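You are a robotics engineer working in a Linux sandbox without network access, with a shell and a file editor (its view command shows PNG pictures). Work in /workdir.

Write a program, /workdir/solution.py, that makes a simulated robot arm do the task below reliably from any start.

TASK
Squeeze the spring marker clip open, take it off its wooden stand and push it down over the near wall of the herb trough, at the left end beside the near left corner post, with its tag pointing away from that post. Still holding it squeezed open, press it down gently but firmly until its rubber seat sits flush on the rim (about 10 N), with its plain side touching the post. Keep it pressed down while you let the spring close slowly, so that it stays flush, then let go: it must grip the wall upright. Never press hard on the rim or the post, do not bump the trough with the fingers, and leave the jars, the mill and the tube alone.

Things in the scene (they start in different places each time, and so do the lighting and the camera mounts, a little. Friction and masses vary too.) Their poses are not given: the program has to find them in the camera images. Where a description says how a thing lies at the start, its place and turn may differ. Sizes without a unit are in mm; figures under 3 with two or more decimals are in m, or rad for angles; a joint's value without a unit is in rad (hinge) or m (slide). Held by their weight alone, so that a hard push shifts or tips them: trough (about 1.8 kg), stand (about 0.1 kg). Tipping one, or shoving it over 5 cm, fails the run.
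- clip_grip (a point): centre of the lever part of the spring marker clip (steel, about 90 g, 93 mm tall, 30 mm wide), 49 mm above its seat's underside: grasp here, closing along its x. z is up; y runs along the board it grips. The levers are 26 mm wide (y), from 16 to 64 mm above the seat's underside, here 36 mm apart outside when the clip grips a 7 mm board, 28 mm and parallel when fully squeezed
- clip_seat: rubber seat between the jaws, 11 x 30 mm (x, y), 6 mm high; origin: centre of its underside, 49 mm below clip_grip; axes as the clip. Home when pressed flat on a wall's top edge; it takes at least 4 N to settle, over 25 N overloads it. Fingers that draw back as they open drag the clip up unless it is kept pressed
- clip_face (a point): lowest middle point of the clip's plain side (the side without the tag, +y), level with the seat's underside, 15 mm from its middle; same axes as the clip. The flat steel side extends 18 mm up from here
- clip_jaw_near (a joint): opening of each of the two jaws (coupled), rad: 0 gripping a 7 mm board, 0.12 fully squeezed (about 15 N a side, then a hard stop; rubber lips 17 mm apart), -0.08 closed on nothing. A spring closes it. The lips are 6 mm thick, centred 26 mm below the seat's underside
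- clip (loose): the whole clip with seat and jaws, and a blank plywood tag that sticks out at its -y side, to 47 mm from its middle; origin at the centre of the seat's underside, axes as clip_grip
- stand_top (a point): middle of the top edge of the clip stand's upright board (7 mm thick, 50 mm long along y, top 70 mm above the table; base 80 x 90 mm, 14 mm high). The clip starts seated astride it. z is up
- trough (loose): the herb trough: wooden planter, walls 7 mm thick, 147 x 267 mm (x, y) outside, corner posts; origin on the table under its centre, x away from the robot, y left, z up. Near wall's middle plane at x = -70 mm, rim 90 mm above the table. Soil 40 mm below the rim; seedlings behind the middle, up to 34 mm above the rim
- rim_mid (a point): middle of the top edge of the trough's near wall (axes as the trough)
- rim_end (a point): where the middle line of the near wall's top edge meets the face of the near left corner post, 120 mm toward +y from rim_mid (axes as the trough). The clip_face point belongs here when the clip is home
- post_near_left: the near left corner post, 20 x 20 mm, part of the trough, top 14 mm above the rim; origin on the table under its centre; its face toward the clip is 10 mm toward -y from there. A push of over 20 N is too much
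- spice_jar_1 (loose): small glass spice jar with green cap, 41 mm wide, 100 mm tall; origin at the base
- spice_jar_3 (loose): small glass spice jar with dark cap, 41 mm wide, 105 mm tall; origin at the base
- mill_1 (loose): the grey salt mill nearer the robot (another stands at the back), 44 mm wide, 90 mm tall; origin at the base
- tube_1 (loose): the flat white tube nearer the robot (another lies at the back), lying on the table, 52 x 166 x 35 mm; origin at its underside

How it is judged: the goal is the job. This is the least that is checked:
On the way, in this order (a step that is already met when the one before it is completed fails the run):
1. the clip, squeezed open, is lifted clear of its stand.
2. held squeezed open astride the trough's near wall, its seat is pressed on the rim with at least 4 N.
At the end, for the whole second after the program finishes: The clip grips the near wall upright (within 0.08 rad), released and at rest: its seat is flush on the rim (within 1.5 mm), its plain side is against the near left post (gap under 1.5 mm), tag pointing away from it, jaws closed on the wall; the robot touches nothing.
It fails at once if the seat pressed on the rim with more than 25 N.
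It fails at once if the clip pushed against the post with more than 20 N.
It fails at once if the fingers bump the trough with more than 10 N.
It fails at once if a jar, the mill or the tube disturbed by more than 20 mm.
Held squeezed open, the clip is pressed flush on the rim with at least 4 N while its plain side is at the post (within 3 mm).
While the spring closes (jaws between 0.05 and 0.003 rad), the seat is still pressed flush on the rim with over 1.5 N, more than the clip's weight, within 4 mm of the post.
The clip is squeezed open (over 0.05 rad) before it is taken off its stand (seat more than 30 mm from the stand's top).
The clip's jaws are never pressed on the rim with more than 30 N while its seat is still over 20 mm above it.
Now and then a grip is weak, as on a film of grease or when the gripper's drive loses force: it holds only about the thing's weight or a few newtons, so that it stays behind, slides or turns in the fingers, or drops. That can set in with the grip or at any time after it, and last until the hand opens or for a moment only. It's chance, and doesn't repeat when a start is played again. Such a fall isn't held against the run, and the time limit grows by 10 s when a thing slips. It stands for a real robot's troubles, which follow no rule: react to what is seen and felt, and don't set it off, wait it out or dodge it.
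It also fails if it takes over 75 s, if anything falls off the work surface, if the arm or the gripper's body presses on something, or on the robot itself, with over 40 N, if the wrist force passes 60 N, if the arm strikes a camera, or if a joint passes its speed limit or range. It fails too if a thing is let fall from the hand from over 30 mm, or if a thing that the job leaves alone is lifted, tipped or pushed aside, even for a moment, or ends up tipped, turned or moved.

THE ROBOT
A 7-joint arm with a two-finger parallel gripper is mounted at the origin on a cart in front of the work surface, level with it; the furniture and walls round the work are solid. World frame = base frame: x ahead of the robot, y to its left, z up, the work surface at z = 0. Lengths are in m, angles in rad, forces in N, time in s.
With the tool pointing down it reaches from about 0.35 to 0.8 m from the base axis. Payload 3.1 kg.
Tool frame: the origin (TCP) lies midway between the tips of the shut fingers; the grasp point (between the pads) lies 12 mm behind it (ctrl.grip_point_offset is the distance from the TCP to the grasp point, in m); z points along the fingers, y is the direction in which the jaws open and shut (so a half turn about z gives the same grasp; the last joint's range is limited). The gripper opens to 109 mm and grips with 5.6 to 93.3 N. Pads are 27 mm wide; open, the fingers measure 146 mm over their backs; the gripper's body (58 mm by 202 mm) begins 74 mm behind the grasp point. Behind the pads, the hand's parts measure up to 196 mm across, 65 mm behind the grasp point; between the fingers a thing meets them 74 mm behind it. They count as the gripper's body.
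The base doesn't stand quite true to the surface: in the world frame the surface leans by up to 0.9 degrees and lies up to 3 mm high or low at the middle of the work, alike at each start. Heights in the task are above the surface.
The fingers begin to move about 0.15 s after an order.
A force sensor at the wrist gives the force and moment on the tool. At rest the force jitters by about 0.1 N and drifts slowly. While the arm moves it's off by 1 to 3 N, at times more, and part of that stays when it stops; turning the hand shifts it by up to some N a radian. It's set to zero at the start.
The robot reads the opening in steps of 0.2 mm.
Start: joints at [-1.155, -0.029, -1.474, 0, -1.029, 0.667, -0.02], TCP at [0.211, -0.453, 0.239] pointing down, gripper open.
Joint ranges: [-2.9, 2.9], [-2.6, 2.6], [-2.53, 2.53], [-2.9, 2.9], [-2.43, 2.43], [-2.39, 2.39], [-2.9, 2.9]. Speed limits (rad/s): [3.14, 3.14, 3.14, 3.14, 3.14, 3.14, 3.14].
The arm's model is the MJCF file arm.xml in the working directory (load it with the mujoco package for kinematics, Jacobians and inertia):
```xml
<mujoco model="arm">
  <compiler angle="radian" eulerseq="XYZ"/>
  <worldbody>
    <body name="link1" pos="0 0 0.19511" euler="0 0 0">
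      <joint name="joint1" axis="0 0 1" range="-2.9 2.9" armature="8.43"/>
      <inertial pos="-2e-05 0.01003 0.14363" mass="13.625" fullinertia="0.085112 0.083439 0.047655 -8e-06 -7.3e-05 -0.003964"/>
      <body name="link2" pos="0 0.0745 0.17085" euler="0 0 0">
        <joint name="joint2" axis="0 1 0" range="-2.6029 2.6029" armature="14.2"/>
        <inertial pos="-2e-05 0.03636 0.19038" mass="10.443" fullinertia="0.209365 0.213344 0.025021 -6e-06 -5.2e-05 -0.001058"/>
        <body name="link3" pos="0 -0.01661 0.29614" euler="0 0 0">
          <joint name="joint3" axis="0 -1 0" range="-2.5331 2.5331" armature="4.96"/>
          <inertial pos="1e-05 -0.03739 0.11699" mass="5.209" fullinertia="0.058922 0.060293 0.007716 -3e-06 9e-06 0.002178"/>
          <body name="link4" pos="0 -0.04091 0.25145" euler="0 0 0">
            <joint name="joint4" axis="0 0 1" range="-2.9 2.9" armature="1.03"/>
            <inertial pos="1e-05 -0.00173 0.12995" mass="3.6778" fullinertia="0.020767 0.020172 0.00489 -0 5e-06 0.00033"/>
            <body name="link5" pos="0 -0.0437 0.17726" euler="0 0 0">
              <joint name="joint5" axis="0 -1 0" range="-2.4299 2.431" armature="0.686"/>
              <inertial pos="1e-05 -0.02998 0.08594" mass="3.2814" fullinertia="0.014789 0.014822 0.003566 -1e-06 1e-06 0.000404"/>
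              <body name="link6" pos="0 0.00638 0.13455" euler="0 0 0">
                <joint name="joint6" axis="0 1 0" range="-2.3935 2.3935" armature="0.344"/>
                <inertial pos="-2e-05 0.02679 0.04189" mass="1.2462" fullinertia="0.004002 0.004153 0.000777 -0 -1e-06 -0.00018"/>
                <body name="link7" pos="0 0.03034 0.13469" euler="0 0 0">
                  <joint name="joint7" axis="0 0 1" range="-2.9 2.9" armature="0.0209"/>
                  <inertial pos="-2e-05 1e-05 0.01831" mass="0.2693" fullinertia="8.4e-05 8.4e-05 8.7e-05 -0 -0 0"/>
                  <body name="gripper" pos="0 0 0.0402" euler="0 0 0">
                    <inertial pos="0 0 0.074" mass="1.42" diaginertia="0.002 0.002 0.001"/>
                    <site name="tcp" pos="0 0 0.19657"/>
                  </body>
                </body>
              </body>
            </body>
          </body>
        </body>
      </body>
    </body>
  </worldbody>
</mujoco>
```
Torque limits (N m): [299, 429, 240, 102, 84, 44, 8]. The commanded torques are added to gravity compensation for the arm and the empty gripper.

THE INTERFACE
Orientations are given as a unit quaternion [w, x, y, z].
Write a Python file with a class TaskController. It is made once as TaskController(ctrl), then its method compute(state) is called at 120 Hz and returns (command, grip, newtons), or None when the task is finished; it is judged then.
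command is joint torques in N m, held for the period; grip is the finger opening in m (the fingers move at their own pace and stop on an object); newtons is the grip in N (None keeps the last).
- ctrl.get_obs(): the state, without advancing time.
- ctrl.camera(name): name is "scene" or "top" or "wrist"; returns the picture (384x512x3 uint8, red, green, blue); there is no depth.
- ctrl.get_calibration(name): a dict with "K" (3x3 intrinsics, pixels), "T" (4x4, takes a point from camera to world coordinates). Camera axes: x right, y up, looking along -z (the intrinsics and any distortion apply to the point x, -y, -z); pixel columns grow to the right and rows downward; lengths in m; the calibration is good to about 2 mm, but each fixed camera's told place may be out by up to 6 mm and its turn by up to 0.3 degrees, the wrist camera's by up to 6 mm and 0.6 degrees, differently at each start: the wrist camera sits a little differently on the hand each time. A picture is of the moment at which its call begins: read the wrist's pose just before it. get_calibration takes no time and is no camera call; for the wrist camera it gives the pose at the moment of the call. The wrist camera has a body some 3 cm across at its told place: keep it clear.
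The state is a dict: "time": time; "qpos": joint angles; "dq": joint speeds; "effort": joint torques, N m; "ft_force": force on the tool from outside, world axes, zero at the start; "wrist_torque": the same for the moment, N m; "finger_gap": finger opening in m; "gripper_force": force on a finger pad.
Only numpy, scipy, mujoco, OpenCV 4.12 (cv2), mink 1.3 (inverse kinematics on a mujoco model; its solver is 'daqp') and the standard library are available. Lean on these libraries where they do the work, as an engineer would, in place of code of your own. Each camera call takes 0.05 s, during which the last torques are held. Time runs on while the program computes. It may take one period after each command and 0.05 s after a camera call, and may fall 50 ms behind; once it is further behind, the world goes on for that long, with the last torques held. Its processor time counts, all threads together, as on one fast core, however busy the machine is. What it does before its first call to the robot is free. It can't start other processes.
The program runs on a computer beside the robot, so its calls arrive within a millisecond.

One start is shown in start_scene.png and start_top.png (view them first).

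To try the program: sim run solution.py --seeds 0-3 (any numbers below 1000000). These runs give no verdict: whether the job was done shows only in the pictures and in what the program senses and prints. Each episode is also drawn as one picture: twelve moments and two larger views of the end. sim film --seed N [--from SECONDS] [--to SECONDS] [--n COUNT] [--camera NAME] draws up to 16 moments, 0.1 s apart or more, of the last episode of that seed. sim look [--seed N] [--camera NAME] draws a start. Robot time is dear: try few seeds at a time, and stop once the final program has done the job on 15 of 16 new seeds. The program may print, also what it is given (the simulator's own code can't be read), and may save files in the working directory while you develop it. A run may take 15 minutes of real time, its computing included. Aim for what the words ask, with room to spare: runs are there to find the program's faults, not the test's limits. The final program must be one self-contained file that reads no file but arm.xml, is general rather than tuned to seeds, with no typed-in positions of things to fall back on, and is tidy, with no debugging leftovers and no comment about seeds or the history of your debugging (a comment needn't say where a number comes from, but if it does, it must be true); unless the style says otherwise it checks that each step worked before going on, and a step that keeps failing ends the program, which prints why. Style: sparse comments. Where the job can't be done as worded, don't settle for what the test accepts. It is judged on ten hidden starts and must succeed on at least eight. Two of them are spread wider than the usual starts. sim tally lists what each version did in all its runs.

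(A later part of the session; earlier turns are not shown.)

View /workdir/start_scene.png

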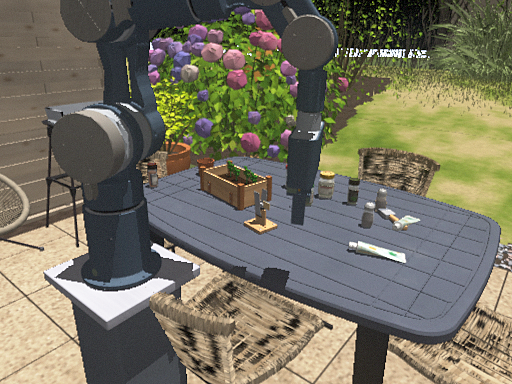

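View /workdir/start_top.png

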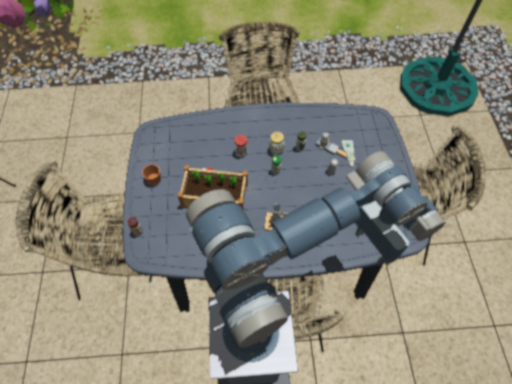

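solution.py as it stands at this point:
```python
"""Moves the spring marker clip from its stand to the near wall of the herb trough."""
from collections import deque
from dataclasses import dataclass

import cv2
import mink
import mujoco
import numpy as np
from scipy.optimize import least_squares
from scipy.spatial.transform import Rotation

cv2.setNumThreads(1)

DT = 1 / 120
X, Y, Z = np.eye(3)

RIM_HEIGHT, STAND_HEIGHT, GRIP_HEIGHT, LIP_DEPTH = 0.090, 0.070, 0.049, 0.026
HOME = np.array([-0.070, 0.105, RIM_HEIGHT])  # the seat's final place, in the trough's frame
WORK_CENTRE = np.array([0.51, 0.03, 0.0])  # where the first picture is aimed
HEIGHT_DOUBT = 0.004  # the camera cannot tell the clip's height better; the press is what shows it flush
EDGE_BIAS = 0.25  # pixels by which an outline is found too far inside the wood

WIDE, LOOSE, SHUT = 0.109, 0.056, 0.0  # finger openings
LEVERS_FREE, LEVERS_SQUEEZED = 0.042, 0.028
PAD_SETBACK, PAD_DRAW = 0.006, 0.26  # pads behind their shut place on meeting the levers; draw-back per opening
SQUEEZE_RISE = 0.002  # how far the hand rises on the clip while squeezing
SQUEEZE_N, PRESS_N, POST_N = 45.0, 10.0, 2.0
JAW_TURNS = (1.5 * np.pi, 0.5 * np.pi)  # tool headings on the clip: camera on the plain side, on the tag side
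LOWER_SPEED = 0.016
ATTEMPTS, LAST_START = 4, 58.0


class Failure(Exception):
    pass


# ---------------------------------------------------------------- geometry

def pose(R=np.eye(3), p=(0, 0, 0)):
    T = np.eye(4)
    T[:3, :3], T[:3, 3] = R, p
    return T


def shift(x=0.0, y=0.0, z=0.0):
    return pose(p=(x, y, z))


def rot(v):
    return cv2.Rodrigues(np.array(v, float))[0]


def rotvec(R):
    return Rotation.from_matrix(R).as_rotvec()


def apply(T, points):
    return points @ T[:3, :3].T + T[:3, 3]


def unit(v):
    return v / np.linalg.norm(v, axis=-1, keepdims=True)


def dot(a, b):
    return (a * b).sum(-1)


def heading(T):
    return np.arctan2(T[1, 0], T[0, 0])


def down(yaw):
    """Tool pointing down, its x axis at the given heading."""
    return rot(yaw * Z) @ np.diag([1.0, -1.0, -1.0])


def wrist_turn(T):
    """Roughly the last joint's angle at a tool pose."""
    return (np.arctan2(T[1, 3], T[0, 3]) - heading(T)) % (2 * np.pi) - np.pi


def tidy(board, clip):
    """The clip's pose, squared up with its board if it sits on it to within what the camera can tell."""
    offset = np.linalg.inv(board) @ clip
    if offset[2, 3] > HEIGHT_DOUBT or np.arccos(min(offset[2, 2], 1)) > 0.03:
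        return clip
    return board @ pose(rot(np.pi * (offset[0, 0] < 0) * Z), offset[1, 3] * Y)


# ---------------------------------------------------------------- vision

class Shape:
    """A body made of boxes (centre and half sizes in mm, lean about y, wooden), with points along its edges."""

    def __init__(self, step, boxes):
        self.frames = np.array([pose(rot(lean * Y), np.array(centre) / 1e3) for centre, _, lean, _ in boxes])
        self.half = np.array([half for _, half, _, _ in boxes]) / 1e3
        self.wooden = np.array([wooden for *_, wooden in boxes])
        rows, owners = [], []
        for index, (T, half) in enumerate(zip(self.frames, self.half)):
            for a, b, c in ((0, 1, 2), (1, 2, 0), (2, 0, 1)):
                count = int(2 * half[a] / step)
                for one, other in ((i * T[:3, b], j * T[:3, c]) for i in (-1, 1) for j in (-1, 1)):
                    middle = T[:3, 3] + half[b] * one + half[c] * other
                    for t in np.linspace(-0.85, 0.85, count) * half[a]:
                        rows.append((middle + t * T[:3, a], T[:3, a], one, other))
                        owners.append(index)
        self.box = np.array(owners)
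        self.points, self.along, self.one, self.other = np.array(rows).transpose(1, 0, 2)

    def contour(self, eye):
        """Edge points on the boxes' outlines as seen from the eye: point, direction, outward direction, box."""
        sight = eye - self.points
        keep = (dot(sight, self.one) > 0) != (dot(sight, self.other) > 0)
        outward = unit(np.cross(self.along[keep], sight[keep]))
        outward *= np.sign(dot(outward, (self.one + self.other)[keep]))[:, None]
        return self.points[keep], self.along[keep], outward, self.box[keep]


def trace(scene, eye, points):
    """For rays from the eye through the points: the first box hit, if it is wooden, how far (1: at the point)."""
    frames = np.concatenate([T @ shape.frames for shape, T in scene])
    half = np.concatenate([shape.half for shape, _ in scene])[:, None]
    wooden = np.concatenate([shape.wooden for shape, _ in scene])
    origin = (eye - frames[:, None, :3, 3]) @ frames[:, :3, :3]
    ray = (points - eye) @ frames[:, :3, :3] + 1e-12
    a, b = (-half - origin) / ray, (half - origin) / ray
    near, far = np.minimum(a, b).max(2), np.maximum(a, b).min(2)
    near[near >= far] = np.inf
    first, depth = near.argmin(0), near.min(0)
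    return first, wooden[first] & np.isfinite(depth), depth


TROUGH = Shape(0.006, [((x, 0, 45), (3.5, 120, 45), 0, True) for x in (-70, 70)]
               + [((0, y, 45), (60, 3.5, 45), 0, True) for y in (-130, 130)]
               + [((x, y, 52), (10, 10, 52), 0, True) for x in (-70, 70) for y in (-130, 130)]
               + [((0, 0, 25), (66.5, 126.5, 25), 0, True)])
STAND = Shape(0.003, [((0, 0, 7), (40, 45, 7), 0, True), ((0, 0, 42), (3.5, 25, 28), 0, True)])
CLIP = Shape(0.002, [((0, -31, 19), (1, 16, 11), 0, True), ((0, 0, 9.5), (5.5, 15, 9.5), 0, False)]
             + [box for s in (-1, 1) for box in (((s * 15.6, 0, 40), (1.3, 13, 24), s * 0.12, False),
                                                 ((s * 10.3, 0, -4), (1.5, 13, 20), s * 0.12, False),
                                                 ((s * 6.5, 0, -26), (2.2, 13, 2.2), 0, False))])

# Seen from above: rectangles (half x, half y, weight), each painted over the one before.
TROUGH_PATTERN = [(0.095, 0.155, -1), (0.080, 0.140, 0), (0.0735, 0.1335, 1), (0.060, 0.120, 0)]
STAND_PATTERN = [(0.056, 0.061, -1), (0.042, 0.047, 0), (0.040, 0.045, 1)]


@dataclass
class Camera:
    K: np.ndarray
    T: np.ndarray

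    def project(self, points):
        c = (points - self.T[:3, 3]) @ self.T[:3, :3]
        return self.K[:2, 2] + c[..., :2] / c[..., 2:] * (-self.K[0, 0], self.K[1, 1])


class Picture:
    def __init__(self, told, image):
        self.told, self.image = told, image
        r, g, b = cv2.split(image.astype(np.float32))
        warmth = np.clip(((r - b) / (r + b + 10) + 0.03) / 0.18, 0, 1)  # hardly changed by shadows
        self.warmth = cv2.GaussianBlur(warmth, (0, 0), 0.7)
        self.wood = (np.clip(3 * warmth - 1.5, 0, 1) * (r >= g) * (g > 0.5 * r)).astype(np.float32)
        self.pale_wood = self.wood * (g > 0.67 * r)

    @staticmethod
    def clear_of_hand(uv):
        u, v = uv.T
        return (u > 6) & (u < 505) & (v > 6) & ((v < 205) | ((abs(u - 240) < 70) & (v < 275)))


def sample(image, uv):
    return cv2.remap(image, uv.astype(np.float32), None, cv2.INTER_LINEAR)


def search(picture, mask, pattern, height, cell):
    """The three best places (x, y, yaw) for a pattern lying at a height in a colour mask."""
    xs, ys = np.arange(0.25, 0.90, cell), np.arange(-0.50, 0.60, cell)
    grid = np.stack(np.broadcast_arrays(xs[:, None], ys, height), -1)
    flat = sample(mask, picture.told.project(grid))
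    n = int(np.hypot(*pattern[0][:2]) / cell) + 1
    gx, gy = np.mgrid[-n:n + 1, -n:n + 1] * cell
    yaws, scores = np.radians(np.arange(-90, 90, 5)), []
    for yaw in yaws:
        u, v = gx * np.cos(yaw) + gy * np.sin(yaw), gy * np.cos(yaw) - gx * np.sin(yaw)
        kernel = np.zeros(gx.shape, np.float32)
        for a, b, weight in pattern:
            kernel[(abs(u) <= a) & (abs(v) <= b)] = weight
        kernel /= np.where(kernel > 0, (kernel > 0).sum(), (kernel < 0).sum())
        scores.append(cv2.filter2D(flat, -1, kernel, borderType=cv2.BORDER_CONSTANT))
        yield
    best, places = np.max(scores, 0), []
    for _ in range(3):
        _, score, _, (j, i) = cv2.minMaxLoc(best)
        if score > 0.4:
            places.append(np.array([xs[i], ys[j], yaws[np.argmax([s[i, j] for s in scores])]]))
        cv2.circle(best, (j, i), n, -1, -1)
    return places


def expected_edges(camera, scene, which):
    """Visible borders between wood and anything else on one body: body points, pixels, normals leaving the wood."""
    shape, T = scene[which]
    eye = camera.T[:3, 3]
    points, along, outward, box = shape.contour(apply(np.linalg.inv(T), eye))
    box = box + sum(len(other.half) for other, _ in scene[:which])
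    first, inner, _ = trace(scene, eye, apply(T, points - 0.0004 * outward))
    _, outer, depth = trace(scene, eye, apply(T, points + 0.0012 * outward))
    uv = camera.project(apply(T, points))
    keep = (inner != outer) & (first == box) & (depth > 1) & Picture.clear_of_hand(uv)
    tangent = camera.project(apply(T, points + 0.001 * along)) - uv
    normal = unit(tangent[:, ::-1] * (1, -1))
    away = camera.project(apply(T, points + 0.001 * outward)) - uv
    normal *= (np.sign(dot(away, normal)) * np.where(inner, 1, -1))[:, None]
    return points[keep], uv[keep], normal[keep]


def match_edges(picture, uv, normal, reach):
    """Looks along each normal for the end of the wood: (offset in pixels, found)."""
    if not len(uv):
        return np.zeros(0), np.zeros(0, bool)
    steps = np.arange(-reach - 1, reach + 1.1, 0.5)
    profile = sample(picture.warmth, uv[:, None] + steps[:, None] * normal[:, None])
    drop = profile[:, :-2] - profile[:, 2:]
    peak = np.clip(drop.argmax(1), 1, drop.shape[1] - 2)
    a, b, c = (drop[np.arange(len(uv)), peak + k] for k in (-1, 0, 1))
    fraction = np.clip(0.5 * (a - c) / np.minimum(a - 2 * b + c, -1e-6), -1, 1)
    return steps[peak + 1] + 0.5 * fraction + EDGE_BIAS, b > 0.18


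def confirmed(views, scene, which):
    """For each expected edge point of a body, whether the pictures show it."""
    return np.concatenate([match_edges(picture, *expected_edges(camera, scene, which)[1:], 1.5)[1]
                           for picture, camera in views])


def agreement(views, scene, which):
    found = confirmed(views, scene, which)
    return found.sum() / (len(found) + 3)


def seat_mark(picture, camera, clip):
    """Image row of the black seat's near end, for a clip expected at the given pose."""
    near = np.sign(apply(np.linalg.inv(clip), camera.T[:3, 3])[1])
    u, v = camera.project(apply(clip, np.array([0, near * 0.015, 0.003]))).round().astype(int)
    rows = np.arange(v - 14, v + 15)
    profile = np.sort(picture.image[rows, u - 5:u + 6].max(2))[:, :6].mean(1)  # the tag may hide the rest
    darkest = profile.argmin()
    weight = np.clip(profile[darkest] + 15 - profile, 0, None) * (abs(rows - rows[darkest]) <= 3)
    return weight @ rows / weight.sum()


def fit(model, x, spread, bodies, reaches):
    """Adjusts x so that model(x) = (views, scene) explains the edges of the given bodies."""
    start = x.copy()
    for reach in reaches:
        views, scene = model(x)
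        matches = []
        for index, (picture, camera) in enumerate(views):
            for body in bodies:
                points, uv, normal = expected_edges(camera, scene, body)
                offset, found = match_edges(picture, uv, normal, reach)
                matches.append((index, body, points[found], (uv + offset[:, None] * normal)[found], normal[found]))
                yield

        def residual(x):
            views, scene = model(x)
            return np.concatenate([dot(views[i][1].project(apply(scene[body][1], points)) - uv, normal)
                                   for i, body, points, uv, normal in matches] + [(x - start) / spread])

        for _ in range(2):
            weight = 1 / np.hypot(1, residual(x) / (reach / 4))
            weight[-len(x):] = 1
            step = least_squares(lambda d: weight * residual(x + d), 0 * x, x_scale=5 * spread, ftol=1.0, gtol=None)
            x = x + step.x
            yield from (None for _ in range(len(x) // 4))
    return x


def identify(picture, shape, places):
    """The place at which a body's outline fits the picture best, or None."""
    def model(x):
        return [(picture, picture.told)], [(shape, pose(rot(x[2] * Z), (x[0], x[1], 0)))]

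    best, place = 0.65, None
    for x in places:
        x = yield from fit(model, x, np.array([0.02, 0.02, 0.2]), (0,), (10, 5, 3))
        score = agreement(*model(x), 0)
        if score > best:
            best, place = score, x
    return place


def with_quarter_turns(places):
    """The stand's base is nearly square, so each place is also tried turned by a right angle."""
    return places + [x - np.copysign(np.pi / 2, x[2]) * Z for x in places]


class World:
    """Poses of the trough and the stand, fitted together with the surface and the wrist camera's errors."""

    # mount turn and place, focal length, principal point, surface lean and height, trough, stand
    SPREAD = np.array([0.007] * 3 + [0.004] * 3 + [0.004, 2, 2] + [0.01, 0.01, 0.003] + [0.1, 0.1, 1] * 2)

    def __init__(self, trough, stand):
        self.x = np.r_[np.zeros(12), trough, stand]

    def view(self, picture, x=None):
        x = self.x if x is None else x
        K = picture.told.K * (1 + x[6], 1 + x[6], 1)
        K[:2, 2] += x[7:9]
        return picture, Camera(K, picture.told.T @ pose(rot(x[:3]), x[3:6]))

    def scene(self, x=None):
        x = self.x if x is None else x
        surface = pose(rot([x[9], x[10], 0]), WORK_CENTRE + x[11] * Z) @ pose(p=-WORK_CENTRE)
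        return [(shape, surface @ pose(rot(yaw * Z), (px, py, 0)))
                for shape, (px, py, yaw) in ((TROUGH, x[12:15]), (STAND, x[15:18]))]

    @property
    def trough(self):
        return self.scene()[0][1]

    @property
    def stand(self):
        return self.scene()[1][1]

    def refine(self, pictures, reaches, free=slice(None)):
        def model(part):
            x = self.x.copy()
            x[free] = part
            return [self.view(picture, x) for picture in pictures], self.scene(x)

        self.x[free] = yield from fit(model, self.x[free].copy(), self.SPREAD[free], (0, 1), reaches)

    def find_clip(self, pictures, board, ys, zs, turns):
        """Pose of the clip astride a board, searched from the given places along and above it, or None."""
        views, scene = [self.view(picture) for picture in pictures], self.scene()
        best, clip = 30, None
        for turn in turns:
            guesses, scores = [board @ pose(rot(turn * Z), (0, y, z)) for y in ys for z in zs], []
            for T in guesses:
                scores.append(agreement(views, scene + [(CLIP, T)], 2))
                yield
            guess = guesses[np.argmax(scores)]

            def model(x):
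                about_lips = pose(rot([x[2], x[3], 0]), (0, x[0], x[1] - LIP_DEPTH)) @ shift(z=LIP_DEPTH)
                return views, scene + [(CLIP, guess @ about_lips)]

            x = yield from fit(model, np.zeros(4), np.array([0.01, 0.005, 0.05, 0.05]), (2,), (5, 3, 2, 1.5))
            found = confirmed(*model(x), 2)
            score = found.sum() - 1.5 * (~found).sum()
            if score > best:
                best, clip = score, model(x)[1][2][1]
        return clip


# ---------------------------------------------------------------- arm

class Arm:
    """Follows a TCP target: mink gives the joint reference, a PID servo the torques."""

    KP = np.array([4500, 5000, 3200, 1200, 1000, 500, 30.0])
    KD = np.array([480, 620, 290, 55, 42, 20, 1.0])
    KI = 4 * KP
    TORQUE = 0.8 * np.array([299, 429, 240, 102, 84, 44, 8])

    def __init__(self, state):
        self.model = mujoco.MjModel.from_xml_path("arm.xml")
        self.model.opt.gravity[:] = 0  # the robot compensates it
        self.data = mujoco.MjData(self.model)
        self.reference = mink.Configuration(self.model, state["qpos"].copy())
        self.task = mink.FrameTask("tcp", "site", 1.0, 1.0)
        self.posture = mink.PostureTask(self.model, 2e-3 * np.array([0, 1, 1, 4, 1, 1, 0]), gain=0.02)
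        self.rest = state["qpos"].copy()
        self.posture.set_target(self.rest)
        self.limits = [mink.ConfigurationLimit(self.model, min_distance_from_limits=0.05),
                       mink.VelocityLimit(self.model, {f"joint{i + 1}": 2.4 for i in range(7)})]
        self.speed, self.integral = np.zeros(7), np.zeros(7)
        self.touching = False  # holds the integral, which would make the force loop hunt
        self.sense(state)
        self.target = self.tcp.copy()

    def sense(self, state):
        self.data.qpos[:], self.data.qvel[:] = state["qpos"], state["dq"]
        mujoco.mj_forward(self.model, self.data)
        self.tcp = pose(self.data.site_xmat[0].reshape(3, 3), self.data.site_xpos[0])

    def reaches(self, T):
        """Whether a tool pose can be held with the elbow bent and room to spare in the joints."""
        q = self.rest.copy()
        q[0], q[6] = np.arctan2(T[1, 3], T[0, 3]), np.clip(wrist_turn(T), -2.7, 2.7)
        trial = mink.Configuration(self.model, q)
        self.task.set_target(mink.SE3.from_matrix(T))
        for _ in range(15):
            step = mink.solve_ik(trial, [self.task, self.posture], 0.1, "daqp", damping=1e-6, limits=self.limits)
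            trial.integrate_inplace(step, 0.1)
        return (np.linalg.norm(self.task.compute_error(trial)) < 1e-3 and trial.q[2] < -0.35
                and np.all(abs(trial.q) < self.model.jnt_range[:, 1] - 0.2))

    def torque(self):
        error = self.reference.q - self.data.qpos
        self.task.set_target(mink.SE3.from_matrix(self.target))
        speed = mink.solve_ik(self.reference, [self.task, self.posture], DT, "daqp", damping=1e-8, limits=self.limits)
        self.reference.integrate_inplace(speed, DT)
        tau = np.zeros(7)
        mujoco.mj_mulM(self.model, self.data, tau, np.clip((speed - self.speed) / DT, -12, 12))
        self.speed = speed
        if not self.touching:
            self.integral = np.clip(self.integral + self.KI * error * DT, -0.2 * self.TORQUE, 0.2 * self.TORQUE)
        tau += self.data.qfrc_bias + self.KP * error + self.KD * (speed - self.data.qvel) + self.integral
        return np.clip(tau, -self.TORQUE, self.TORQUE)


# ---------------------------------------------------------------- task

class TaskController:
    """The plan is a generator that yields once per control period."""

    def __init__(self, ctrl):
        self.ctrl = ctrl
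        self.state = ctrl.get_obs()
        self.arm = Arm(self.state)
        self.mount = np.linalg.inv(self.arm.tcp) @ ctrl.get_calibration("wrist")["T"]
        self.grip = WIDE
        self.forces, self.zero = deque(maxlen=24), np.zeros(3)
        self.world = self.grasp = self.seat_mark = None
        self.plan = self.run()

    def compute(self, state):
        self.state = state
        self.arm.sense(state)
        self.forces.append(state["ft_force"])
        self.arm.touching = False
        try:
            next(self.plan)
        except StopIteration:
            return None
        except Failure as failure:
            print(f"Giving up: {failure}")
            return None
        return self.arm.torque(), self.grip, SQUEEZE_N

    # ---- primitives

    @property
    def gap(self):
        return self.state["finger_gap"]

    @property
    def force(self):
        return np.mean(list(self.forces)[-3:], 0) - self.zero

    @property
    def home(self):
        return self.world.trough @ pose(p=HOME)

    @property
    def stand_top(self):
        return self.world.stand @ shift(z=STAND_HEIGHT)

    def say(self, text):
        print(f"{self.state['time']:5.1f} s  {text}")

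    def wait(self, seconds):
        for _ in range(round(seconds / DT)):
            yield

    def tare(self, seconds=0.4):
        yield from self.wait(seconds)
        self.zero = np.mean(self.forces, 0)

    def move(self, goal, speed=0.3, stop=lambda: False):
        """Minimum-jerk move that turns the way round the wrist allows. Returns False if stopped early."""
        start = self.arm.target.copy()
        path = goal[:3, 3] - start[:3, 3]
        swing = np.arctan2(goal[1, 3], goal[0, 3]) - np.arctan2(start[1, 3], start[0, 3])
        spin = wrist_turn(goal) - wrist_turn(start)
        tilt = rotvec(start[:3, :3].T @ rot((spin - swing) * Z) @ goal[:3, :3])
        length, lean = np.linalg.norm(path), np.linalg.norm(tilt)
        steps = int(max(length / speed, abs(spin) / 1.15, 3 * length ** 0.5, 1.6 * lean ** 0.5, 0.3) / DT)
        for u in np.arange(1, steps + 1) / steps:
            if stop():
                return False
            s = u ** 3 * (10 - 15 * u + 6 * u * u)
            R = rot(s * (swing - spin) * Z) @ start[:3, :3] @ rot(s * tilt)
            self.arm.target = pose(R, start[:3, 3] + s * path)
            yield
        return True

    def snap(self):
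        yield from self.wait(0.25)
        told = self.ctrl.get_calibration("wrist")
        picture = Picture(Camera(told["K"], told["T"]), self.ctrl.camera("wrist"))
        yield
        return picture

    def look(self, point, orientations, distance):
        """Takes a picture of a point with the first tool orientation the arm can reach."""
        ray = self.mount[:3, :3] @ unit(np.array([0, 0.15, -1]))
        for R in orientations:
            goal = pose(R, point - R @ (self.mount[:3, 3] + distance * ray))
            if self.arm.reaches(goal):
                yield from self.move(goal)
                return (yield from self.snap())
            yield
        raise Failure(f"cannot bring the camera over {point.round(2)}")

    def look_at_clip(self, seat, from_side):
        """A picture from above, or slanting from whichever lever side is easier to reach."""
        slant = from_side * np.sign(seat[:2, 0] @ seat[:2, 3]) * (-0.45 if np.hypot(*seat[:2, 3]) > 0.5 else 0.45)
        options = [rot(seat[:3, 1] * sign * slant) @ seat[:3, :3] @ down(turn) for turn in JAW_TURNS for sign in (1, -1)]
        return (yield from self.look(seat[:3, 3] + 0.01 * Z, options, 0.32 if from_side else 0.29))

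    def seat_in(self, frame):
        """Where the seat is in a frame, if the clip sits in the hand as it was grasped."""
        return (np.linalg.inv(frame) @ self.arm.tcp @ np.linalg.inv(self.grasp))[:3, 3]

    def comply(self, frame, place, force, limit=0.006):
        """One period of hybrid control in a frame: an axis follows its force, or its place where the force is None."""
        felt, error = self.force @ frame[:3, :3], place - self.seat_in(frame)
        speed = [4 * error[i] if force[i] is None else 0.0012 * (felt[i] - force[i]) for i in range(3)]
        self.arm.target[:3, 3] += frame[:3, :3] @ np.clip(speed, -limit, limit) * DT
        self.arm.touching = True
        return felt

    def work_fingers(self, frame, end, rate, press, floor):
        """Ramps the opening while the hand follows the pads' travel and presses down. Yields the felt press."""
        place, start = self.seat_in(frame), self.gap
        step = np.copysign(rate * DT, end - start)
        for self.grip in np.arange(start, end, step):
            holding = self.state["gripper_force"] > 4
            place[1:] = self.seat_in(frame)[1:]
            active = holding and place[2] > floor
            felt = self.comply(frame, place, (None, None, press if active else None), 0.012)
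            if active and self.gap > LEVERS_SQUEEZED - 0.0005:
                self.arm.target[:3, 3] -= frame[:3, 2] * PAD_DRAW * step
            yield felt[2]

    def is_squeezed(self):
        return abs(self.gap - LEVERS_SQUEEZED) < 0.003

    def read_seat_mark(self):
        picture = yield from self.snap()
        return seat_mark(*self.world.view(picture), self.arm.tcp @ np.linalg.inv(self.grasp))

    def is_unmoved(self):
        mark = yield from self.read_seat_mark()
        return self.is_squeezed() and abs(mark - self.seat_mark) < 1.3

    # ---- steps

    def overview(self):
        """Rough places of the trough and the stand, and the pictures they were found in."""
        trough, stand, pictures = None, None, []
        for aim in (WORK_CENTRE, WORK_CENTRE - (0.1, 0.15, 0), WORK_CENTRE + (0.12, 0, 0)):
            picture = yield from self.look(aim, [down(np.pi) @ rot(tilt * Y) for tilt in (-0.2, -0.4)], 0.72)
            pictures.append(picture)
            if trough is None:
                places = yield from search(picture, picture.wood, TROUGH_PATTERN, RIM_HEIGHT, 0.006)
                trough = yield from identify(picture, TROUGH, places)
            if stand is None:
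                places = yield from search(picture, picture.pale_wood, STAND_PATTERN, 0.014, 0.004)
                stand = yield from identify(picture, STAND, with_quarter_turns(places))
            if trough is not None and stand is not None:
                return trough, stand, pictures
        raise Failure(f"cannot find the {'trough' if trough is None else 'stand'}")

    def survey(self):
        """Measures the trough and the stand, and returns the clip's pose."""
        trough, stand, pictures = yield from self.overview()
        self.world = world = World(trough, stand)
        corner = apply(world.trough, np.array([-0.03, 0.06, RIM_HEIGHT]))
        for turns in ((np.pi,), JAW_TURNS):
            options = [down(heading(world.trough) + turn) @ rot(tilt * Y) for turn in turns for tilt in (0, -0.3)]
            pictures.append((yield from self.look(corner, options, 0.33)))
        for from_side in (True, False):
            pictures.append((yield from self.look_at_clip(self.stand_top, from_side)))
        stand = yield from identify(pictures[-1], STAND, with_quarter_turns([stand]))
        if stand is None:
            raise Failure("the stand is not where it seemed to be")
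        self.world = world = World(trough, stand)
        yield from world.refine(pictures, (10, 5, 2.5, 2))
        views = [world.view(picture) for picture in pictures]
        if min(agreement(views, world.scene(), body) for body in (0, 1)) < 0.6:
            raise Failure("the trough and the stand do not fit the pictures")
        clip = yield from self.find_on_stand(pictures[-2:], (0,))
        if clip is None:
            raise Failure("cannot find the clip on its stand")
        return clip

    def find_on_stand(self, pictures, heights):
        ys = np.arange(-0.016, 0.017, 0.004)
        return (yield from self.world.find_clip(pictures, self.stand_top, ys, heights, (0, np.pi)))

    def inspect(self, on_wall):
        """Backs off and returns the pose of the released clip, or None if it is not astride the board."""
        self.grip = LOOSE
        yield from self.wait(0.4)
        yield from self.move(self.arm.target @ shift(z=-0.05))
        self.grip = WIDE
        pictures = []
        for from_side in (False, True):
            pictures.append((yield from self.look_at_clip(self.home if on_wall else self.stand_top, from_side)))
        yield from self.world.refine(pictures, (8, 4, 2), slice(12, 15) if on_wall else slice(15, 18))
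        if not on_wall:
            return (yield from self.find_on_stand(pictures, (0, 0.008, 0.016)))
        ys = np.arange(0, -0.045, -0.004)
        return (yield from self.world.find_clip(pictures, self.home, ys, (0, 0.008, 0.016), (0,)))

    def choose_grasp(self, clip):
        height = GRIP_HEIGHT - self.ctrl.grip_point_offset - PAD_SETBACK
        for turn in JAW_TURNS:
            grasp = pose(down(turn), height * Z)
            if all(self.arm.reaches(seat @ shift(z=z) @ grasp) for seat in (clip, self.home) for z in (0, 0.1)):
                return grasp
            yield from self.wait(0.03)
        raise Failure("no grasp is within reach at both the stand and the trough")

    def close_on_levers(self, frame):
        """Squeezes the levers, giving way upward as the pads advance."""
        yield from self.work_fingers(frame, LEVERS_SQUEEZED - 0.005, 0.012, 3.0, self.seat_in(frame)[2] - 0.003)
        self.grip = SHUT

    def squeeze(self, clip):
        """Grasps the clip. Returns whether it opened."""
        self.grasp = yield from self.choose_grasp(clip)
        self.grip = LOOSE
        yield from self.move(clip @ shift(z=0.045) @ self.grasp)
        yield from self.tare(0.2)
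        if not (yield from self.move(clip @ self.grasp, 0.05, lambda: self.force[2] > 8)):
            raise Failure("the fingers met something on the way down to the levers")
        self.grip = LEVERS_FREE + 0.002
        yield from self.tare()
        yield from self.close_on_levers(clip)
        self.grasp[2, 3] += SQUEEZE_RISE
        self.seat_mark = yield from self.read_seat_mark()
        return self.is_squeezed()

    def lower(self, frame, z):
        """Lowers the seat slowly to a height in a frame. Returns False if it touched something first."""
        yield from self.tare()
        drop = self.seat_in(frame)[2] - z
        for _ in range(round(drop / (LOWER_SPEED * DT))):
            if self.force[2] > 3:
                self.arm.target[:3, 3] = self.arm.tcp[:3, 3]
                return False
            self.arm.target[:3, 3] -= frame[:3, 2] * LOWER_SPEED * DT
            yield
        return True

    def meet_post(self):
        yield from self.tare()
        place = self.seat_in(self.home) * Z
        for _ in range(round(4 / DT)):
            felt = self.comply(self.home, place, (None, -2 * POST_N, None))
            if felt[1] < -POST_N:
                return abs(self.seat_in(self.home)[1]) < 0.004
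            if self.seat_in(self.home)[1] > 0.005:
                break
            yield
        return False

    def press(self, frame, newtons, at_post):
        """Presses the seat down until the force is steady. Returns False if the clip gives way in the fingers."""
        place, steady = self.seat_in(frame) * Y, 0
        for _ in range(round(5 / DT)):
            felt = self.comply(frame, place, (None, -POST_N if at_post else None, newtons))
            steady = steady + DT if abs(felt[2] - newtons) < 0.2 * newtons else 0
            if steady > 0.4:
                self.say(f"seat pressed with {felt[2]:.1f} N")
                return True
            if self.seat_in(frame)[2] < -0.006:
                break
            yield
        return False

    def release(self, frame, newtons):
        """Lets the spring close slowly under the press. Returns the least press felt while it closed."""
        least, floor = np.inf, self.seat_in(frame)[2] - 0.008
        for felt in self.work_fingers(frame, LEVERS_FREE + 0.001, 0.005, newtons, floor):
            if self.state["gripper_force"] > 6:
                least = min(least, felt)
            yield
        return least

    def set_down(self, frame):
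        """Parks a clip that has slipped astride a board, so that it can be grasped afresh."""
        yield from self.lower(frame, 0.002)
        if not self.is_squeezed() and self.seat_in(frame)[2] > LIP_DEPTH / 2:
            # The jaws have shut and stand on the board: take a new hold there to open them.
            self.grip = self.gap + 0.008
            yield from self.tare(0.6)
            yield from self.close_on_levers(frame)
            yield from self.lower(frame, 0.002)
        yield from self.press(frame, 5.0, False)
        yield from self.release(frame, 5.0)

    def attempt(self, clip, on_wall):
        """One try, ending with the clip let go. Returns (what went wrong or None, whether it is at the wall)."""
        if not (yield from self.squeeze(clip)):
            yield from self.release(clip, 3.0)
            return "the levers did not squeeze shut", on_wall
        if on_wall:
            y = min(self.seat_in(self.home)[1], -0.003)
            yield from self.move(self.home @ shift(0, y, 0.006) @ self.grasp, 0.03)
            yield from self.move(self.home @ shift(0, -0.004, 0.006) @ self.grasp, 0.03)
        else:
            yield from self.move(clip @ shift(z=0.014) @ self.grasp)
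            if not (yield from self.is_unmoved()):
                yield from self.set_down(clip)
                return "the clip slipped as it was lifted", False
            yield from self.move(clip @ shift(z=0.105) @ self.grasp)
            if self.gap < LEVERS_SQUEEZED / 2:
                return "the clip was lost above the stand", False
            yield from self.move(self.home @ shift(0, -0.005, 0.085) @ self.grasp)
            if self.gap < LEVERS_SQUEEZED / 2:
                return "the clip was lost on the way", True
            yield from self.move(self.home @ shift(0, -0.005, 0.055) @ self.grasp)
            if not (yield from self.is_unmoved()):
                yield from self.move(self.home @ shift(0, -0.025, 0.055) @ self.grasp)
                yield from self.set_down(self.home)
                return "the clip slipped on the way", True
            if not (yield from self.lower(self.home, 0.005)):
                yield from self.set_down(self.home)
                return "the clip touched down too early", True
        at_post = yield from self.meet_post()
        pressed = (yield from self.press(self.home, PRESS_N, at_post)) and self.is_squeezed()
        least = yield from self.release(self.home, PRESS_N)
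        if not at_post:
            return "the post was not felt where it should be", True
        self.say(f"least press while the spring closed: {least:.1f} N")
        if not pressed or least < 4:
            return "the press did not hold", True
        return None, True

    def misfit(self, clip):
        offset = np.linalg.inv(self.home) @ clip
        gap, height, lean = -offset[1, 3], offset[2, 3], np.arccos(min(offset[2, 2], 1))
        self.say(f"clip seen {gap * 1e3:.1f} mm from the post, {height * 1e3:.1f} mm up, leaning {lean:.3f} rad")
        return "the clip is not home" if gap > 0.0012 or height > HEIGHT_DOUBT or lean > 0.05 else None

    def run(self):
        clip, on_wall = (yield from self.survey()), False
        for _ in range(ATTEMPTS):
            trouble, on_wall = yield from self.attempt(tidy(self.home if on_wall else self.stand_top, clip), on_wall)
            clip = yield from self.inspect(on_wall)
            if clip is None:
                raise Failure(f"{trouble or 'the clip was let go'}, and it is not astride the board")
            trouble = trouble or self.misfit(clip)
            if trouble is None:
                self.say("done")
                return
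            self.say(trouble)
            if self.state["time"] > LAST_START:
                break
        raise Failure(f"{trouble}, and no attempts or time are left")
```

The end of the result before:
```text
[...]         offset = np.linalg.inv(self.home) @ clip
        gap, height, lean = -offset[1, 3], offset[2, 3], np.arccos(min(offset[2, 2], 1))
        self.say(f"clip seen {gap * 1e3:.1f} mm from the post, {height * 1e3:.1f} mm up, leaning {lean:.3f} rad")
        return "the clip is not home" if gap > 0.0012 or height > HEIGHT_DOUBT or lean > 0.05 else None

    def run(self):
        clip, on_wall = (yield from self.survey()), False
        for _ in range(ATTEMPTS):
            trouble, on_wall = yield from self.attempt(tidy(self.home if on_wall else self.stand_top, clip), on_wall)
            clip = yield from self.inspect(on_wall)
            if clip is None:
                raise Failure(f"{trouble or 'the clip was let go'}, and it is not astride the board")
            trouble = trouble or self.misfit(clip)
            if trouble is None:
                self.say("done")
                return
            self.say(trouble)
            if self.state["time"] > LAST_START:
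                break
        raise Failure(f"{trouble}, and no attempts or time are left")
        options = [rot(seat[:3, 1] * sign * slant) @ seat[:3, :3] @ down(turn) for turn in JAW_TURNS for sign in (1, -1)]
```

```bash
cd /workdir; python - <<'E'
s=open('solution.py').read()
def rep(a,b):
    global s
    assert s.count(a)==1,(a,s.count(a)); s=s.replace(a,b)
rep("""        options = [rot(seat[:3, 1] * sign * slant) @ seat[:3, :3] @ down(turn) for turn in JAW_TURNS for sign in (1, -1)]""",
"""        options = [seat[:3, :3] @ rot(sign * slant * Y) @ down(turn) for turn in JAW_TURNS for sign in (1, -1)]""")
s=s.replace("if self.gap < LEVERS_SQUEEZED / 2:","if self.is_empty():")
rep("    def read_seat_mark","    def is_empty(self):\n        return self.gap < LEVERS_SQUEEZED - 0.005\n\n    def read_seat_mark")
rep("if it touched something first.","if it touches down early or is lost.")
rep("            if self.force[2] > 3:","            if self.force[2] > 3 or self.is_empty():")
rep("""        yield from self.lower(frame, 0.002)
        if not self.is_sq""","""        yield from self.lower(frame, 0.002)
        if self.is_empty():
            return
        if not self.is_sq""")
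rep("the clip touched down too early","the clip slipped on the way down")
rep("""        least, floor = np.inf, self.seat_in(frame)[2] - 0.008
""","""        least, floor = self.force @ frame[:3, 2], self.seat_in(frame)[2] - 0.008
""")
rep("""                least = min(least, felt)
""","""                least = min(least, felt)
            if self.gap > self.grip + 0.002:  # the spring forced the fingers open
                least = 0.0
""")
rep("self.world = self.grasp = self.seat_mark = None","self.world = self.grasp = self.first_mark = None")
rep("self.seat_mark = yield","self.first_mark = yield")
rep("mark - self.seat_mark","mark - self.first_mark")
rep('''    def misfit(self, clip):
''','''    def misfit(self, clip):
        """What is wrong with the released clip's pose, or None."""
''')
open('solution.py','w').write(s)
E
sim run solution.py --seeds 100-107 2>&1 | cut -c1-170
```

```text
seed 100: ran (15.5 s, 0.35 s of it while the program computed)
  peaks (forces smoothed over 0.04 s; joint_speed as a share of its limit): {'wrist_N': 3.2, 'joint_speed': 0.69}
  printed:
    Giving up: cannot find the clip on its stand
seed 101: ran (35.85 s, 0.54 s of it while the program computed)
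  peaks (forces smoothed over 0.04 s; joint_speed as a share of its limit): {'wrist_N': 10.29, 'joint_speed': 0.69}
  printed:
     27.4 s  seat pressed with 10.3 N
     30.5 s  least press while the spring closed: 9.4 N
     34.5 s  clip seen -0.4 mm from the post, -1.7 mm up, leaning 0.008 rad
     34.5 s  done
seed 102: ran (36.71 s, 0.24 s of it while the program computed)
  peaks (forces smoothed over 0.04 s; joint_speed as a share of its limit): {'wrist_N': 11.04, 'joint_speed': 0.69}
  printed:
     28.2 s  seat pressed with 11.1 N
     31.4 s  least press while the spring closed: 8.4 N
     35.4 s  clip seen 0.1 mm from the post, -1.6 mm up, leaning 0.007 rad
     35.4 s  done
seed 103: ran (15.5 s, 0.23 s of it while the program computed)
  peaks (forces smoothed over 0.04 s; joint_speed as a share of its limit): {'wrist_N': 3.1, 'joint_speed': 0.69}
  printed:
    Giving up: cannot find the clip on its stand
seed 104: ran (37.32 s, 0.26 s of it while the program computed)
  peaks (forces smoothed over 0.04 s; joint_speed as a share of its limit): {'wrist_N': 11.97, 'joint_speed': 0.69}
  printed:
     28.9 s  seat pressed with 10.4 N
     32.0 s  least press while the spring closed: 8.8 N
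     36.0 s  clip seen -0.1 mm from the post, -1.3 mm up, leaning 0.004 rad
     36.0 s  done
seed 105: ran (36.58 s, 0.17 s of it while the program computed)
  peaks (forces smoothed over 0.04 s; joint_speed as a share of its limit): {'wrist_N': 10.55, 'joint_speed': 0.69}
  printed:
     28.1 s  seat pressed with 11.0 N
     31.2 s  least press while the spring closed: 8.7 N
     35.3 s  clip seen -0.1 mm from the post, -1.9 mm up, leaning 0.010 rad
     35.3 s  done
seed 106: ran (35.22 s)
  peaks (forces smoothed over 0.04 s; joint_speed as a share of its limit): {'wrist_N': 10.71, 'joint_speed': 0.69}
  printed:
     26.8 s  seat pressed with 10.4 N
     29.9 s  least press while the spring closed: 9.3 N
     33.9 s  clip seen -0.2 mm from the post, -0.6 mm up, leaning 0.007 rad
     33.9 s  done
seed 107: ran (35.62 s, 0.1 s of it while the program computed)
  peaks (forces smoothed over 0.04 s; joint_speed as a share of its limit): {'wrist_N': 10.3, 'joint_speed': 0.69}
  printed:
     27.1 s  seat pressed with 10.4 N
     30.3 s  least press while the spring closed: 9.1 N
     34.3 s  clip seen -0.6 mm from the post, -1.0 mm up, leaning 0.007 rad
     34.3 s  done
seed 100 drawn, picture: /workdir/pics/film_36_100.png
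seed 101 drawn, picture: /workdir/pics/film_36_101.png
seed 102 drawn, picture: /workdir/pics/film_36_102.png
seed 103 drawn, picture: /workdir/pics/film_36_103.png
seed 104 drawn, picture: /workdir/pics/film_36_104.png
seed 105 drawn, picture: /workdir/pics/film_36_105.png
seed 106 drawn, picture: /workdir/pics/film_36_106.png
seed 107 drawn, picture: /workdir/pics/film_36_107.png
8 run
```

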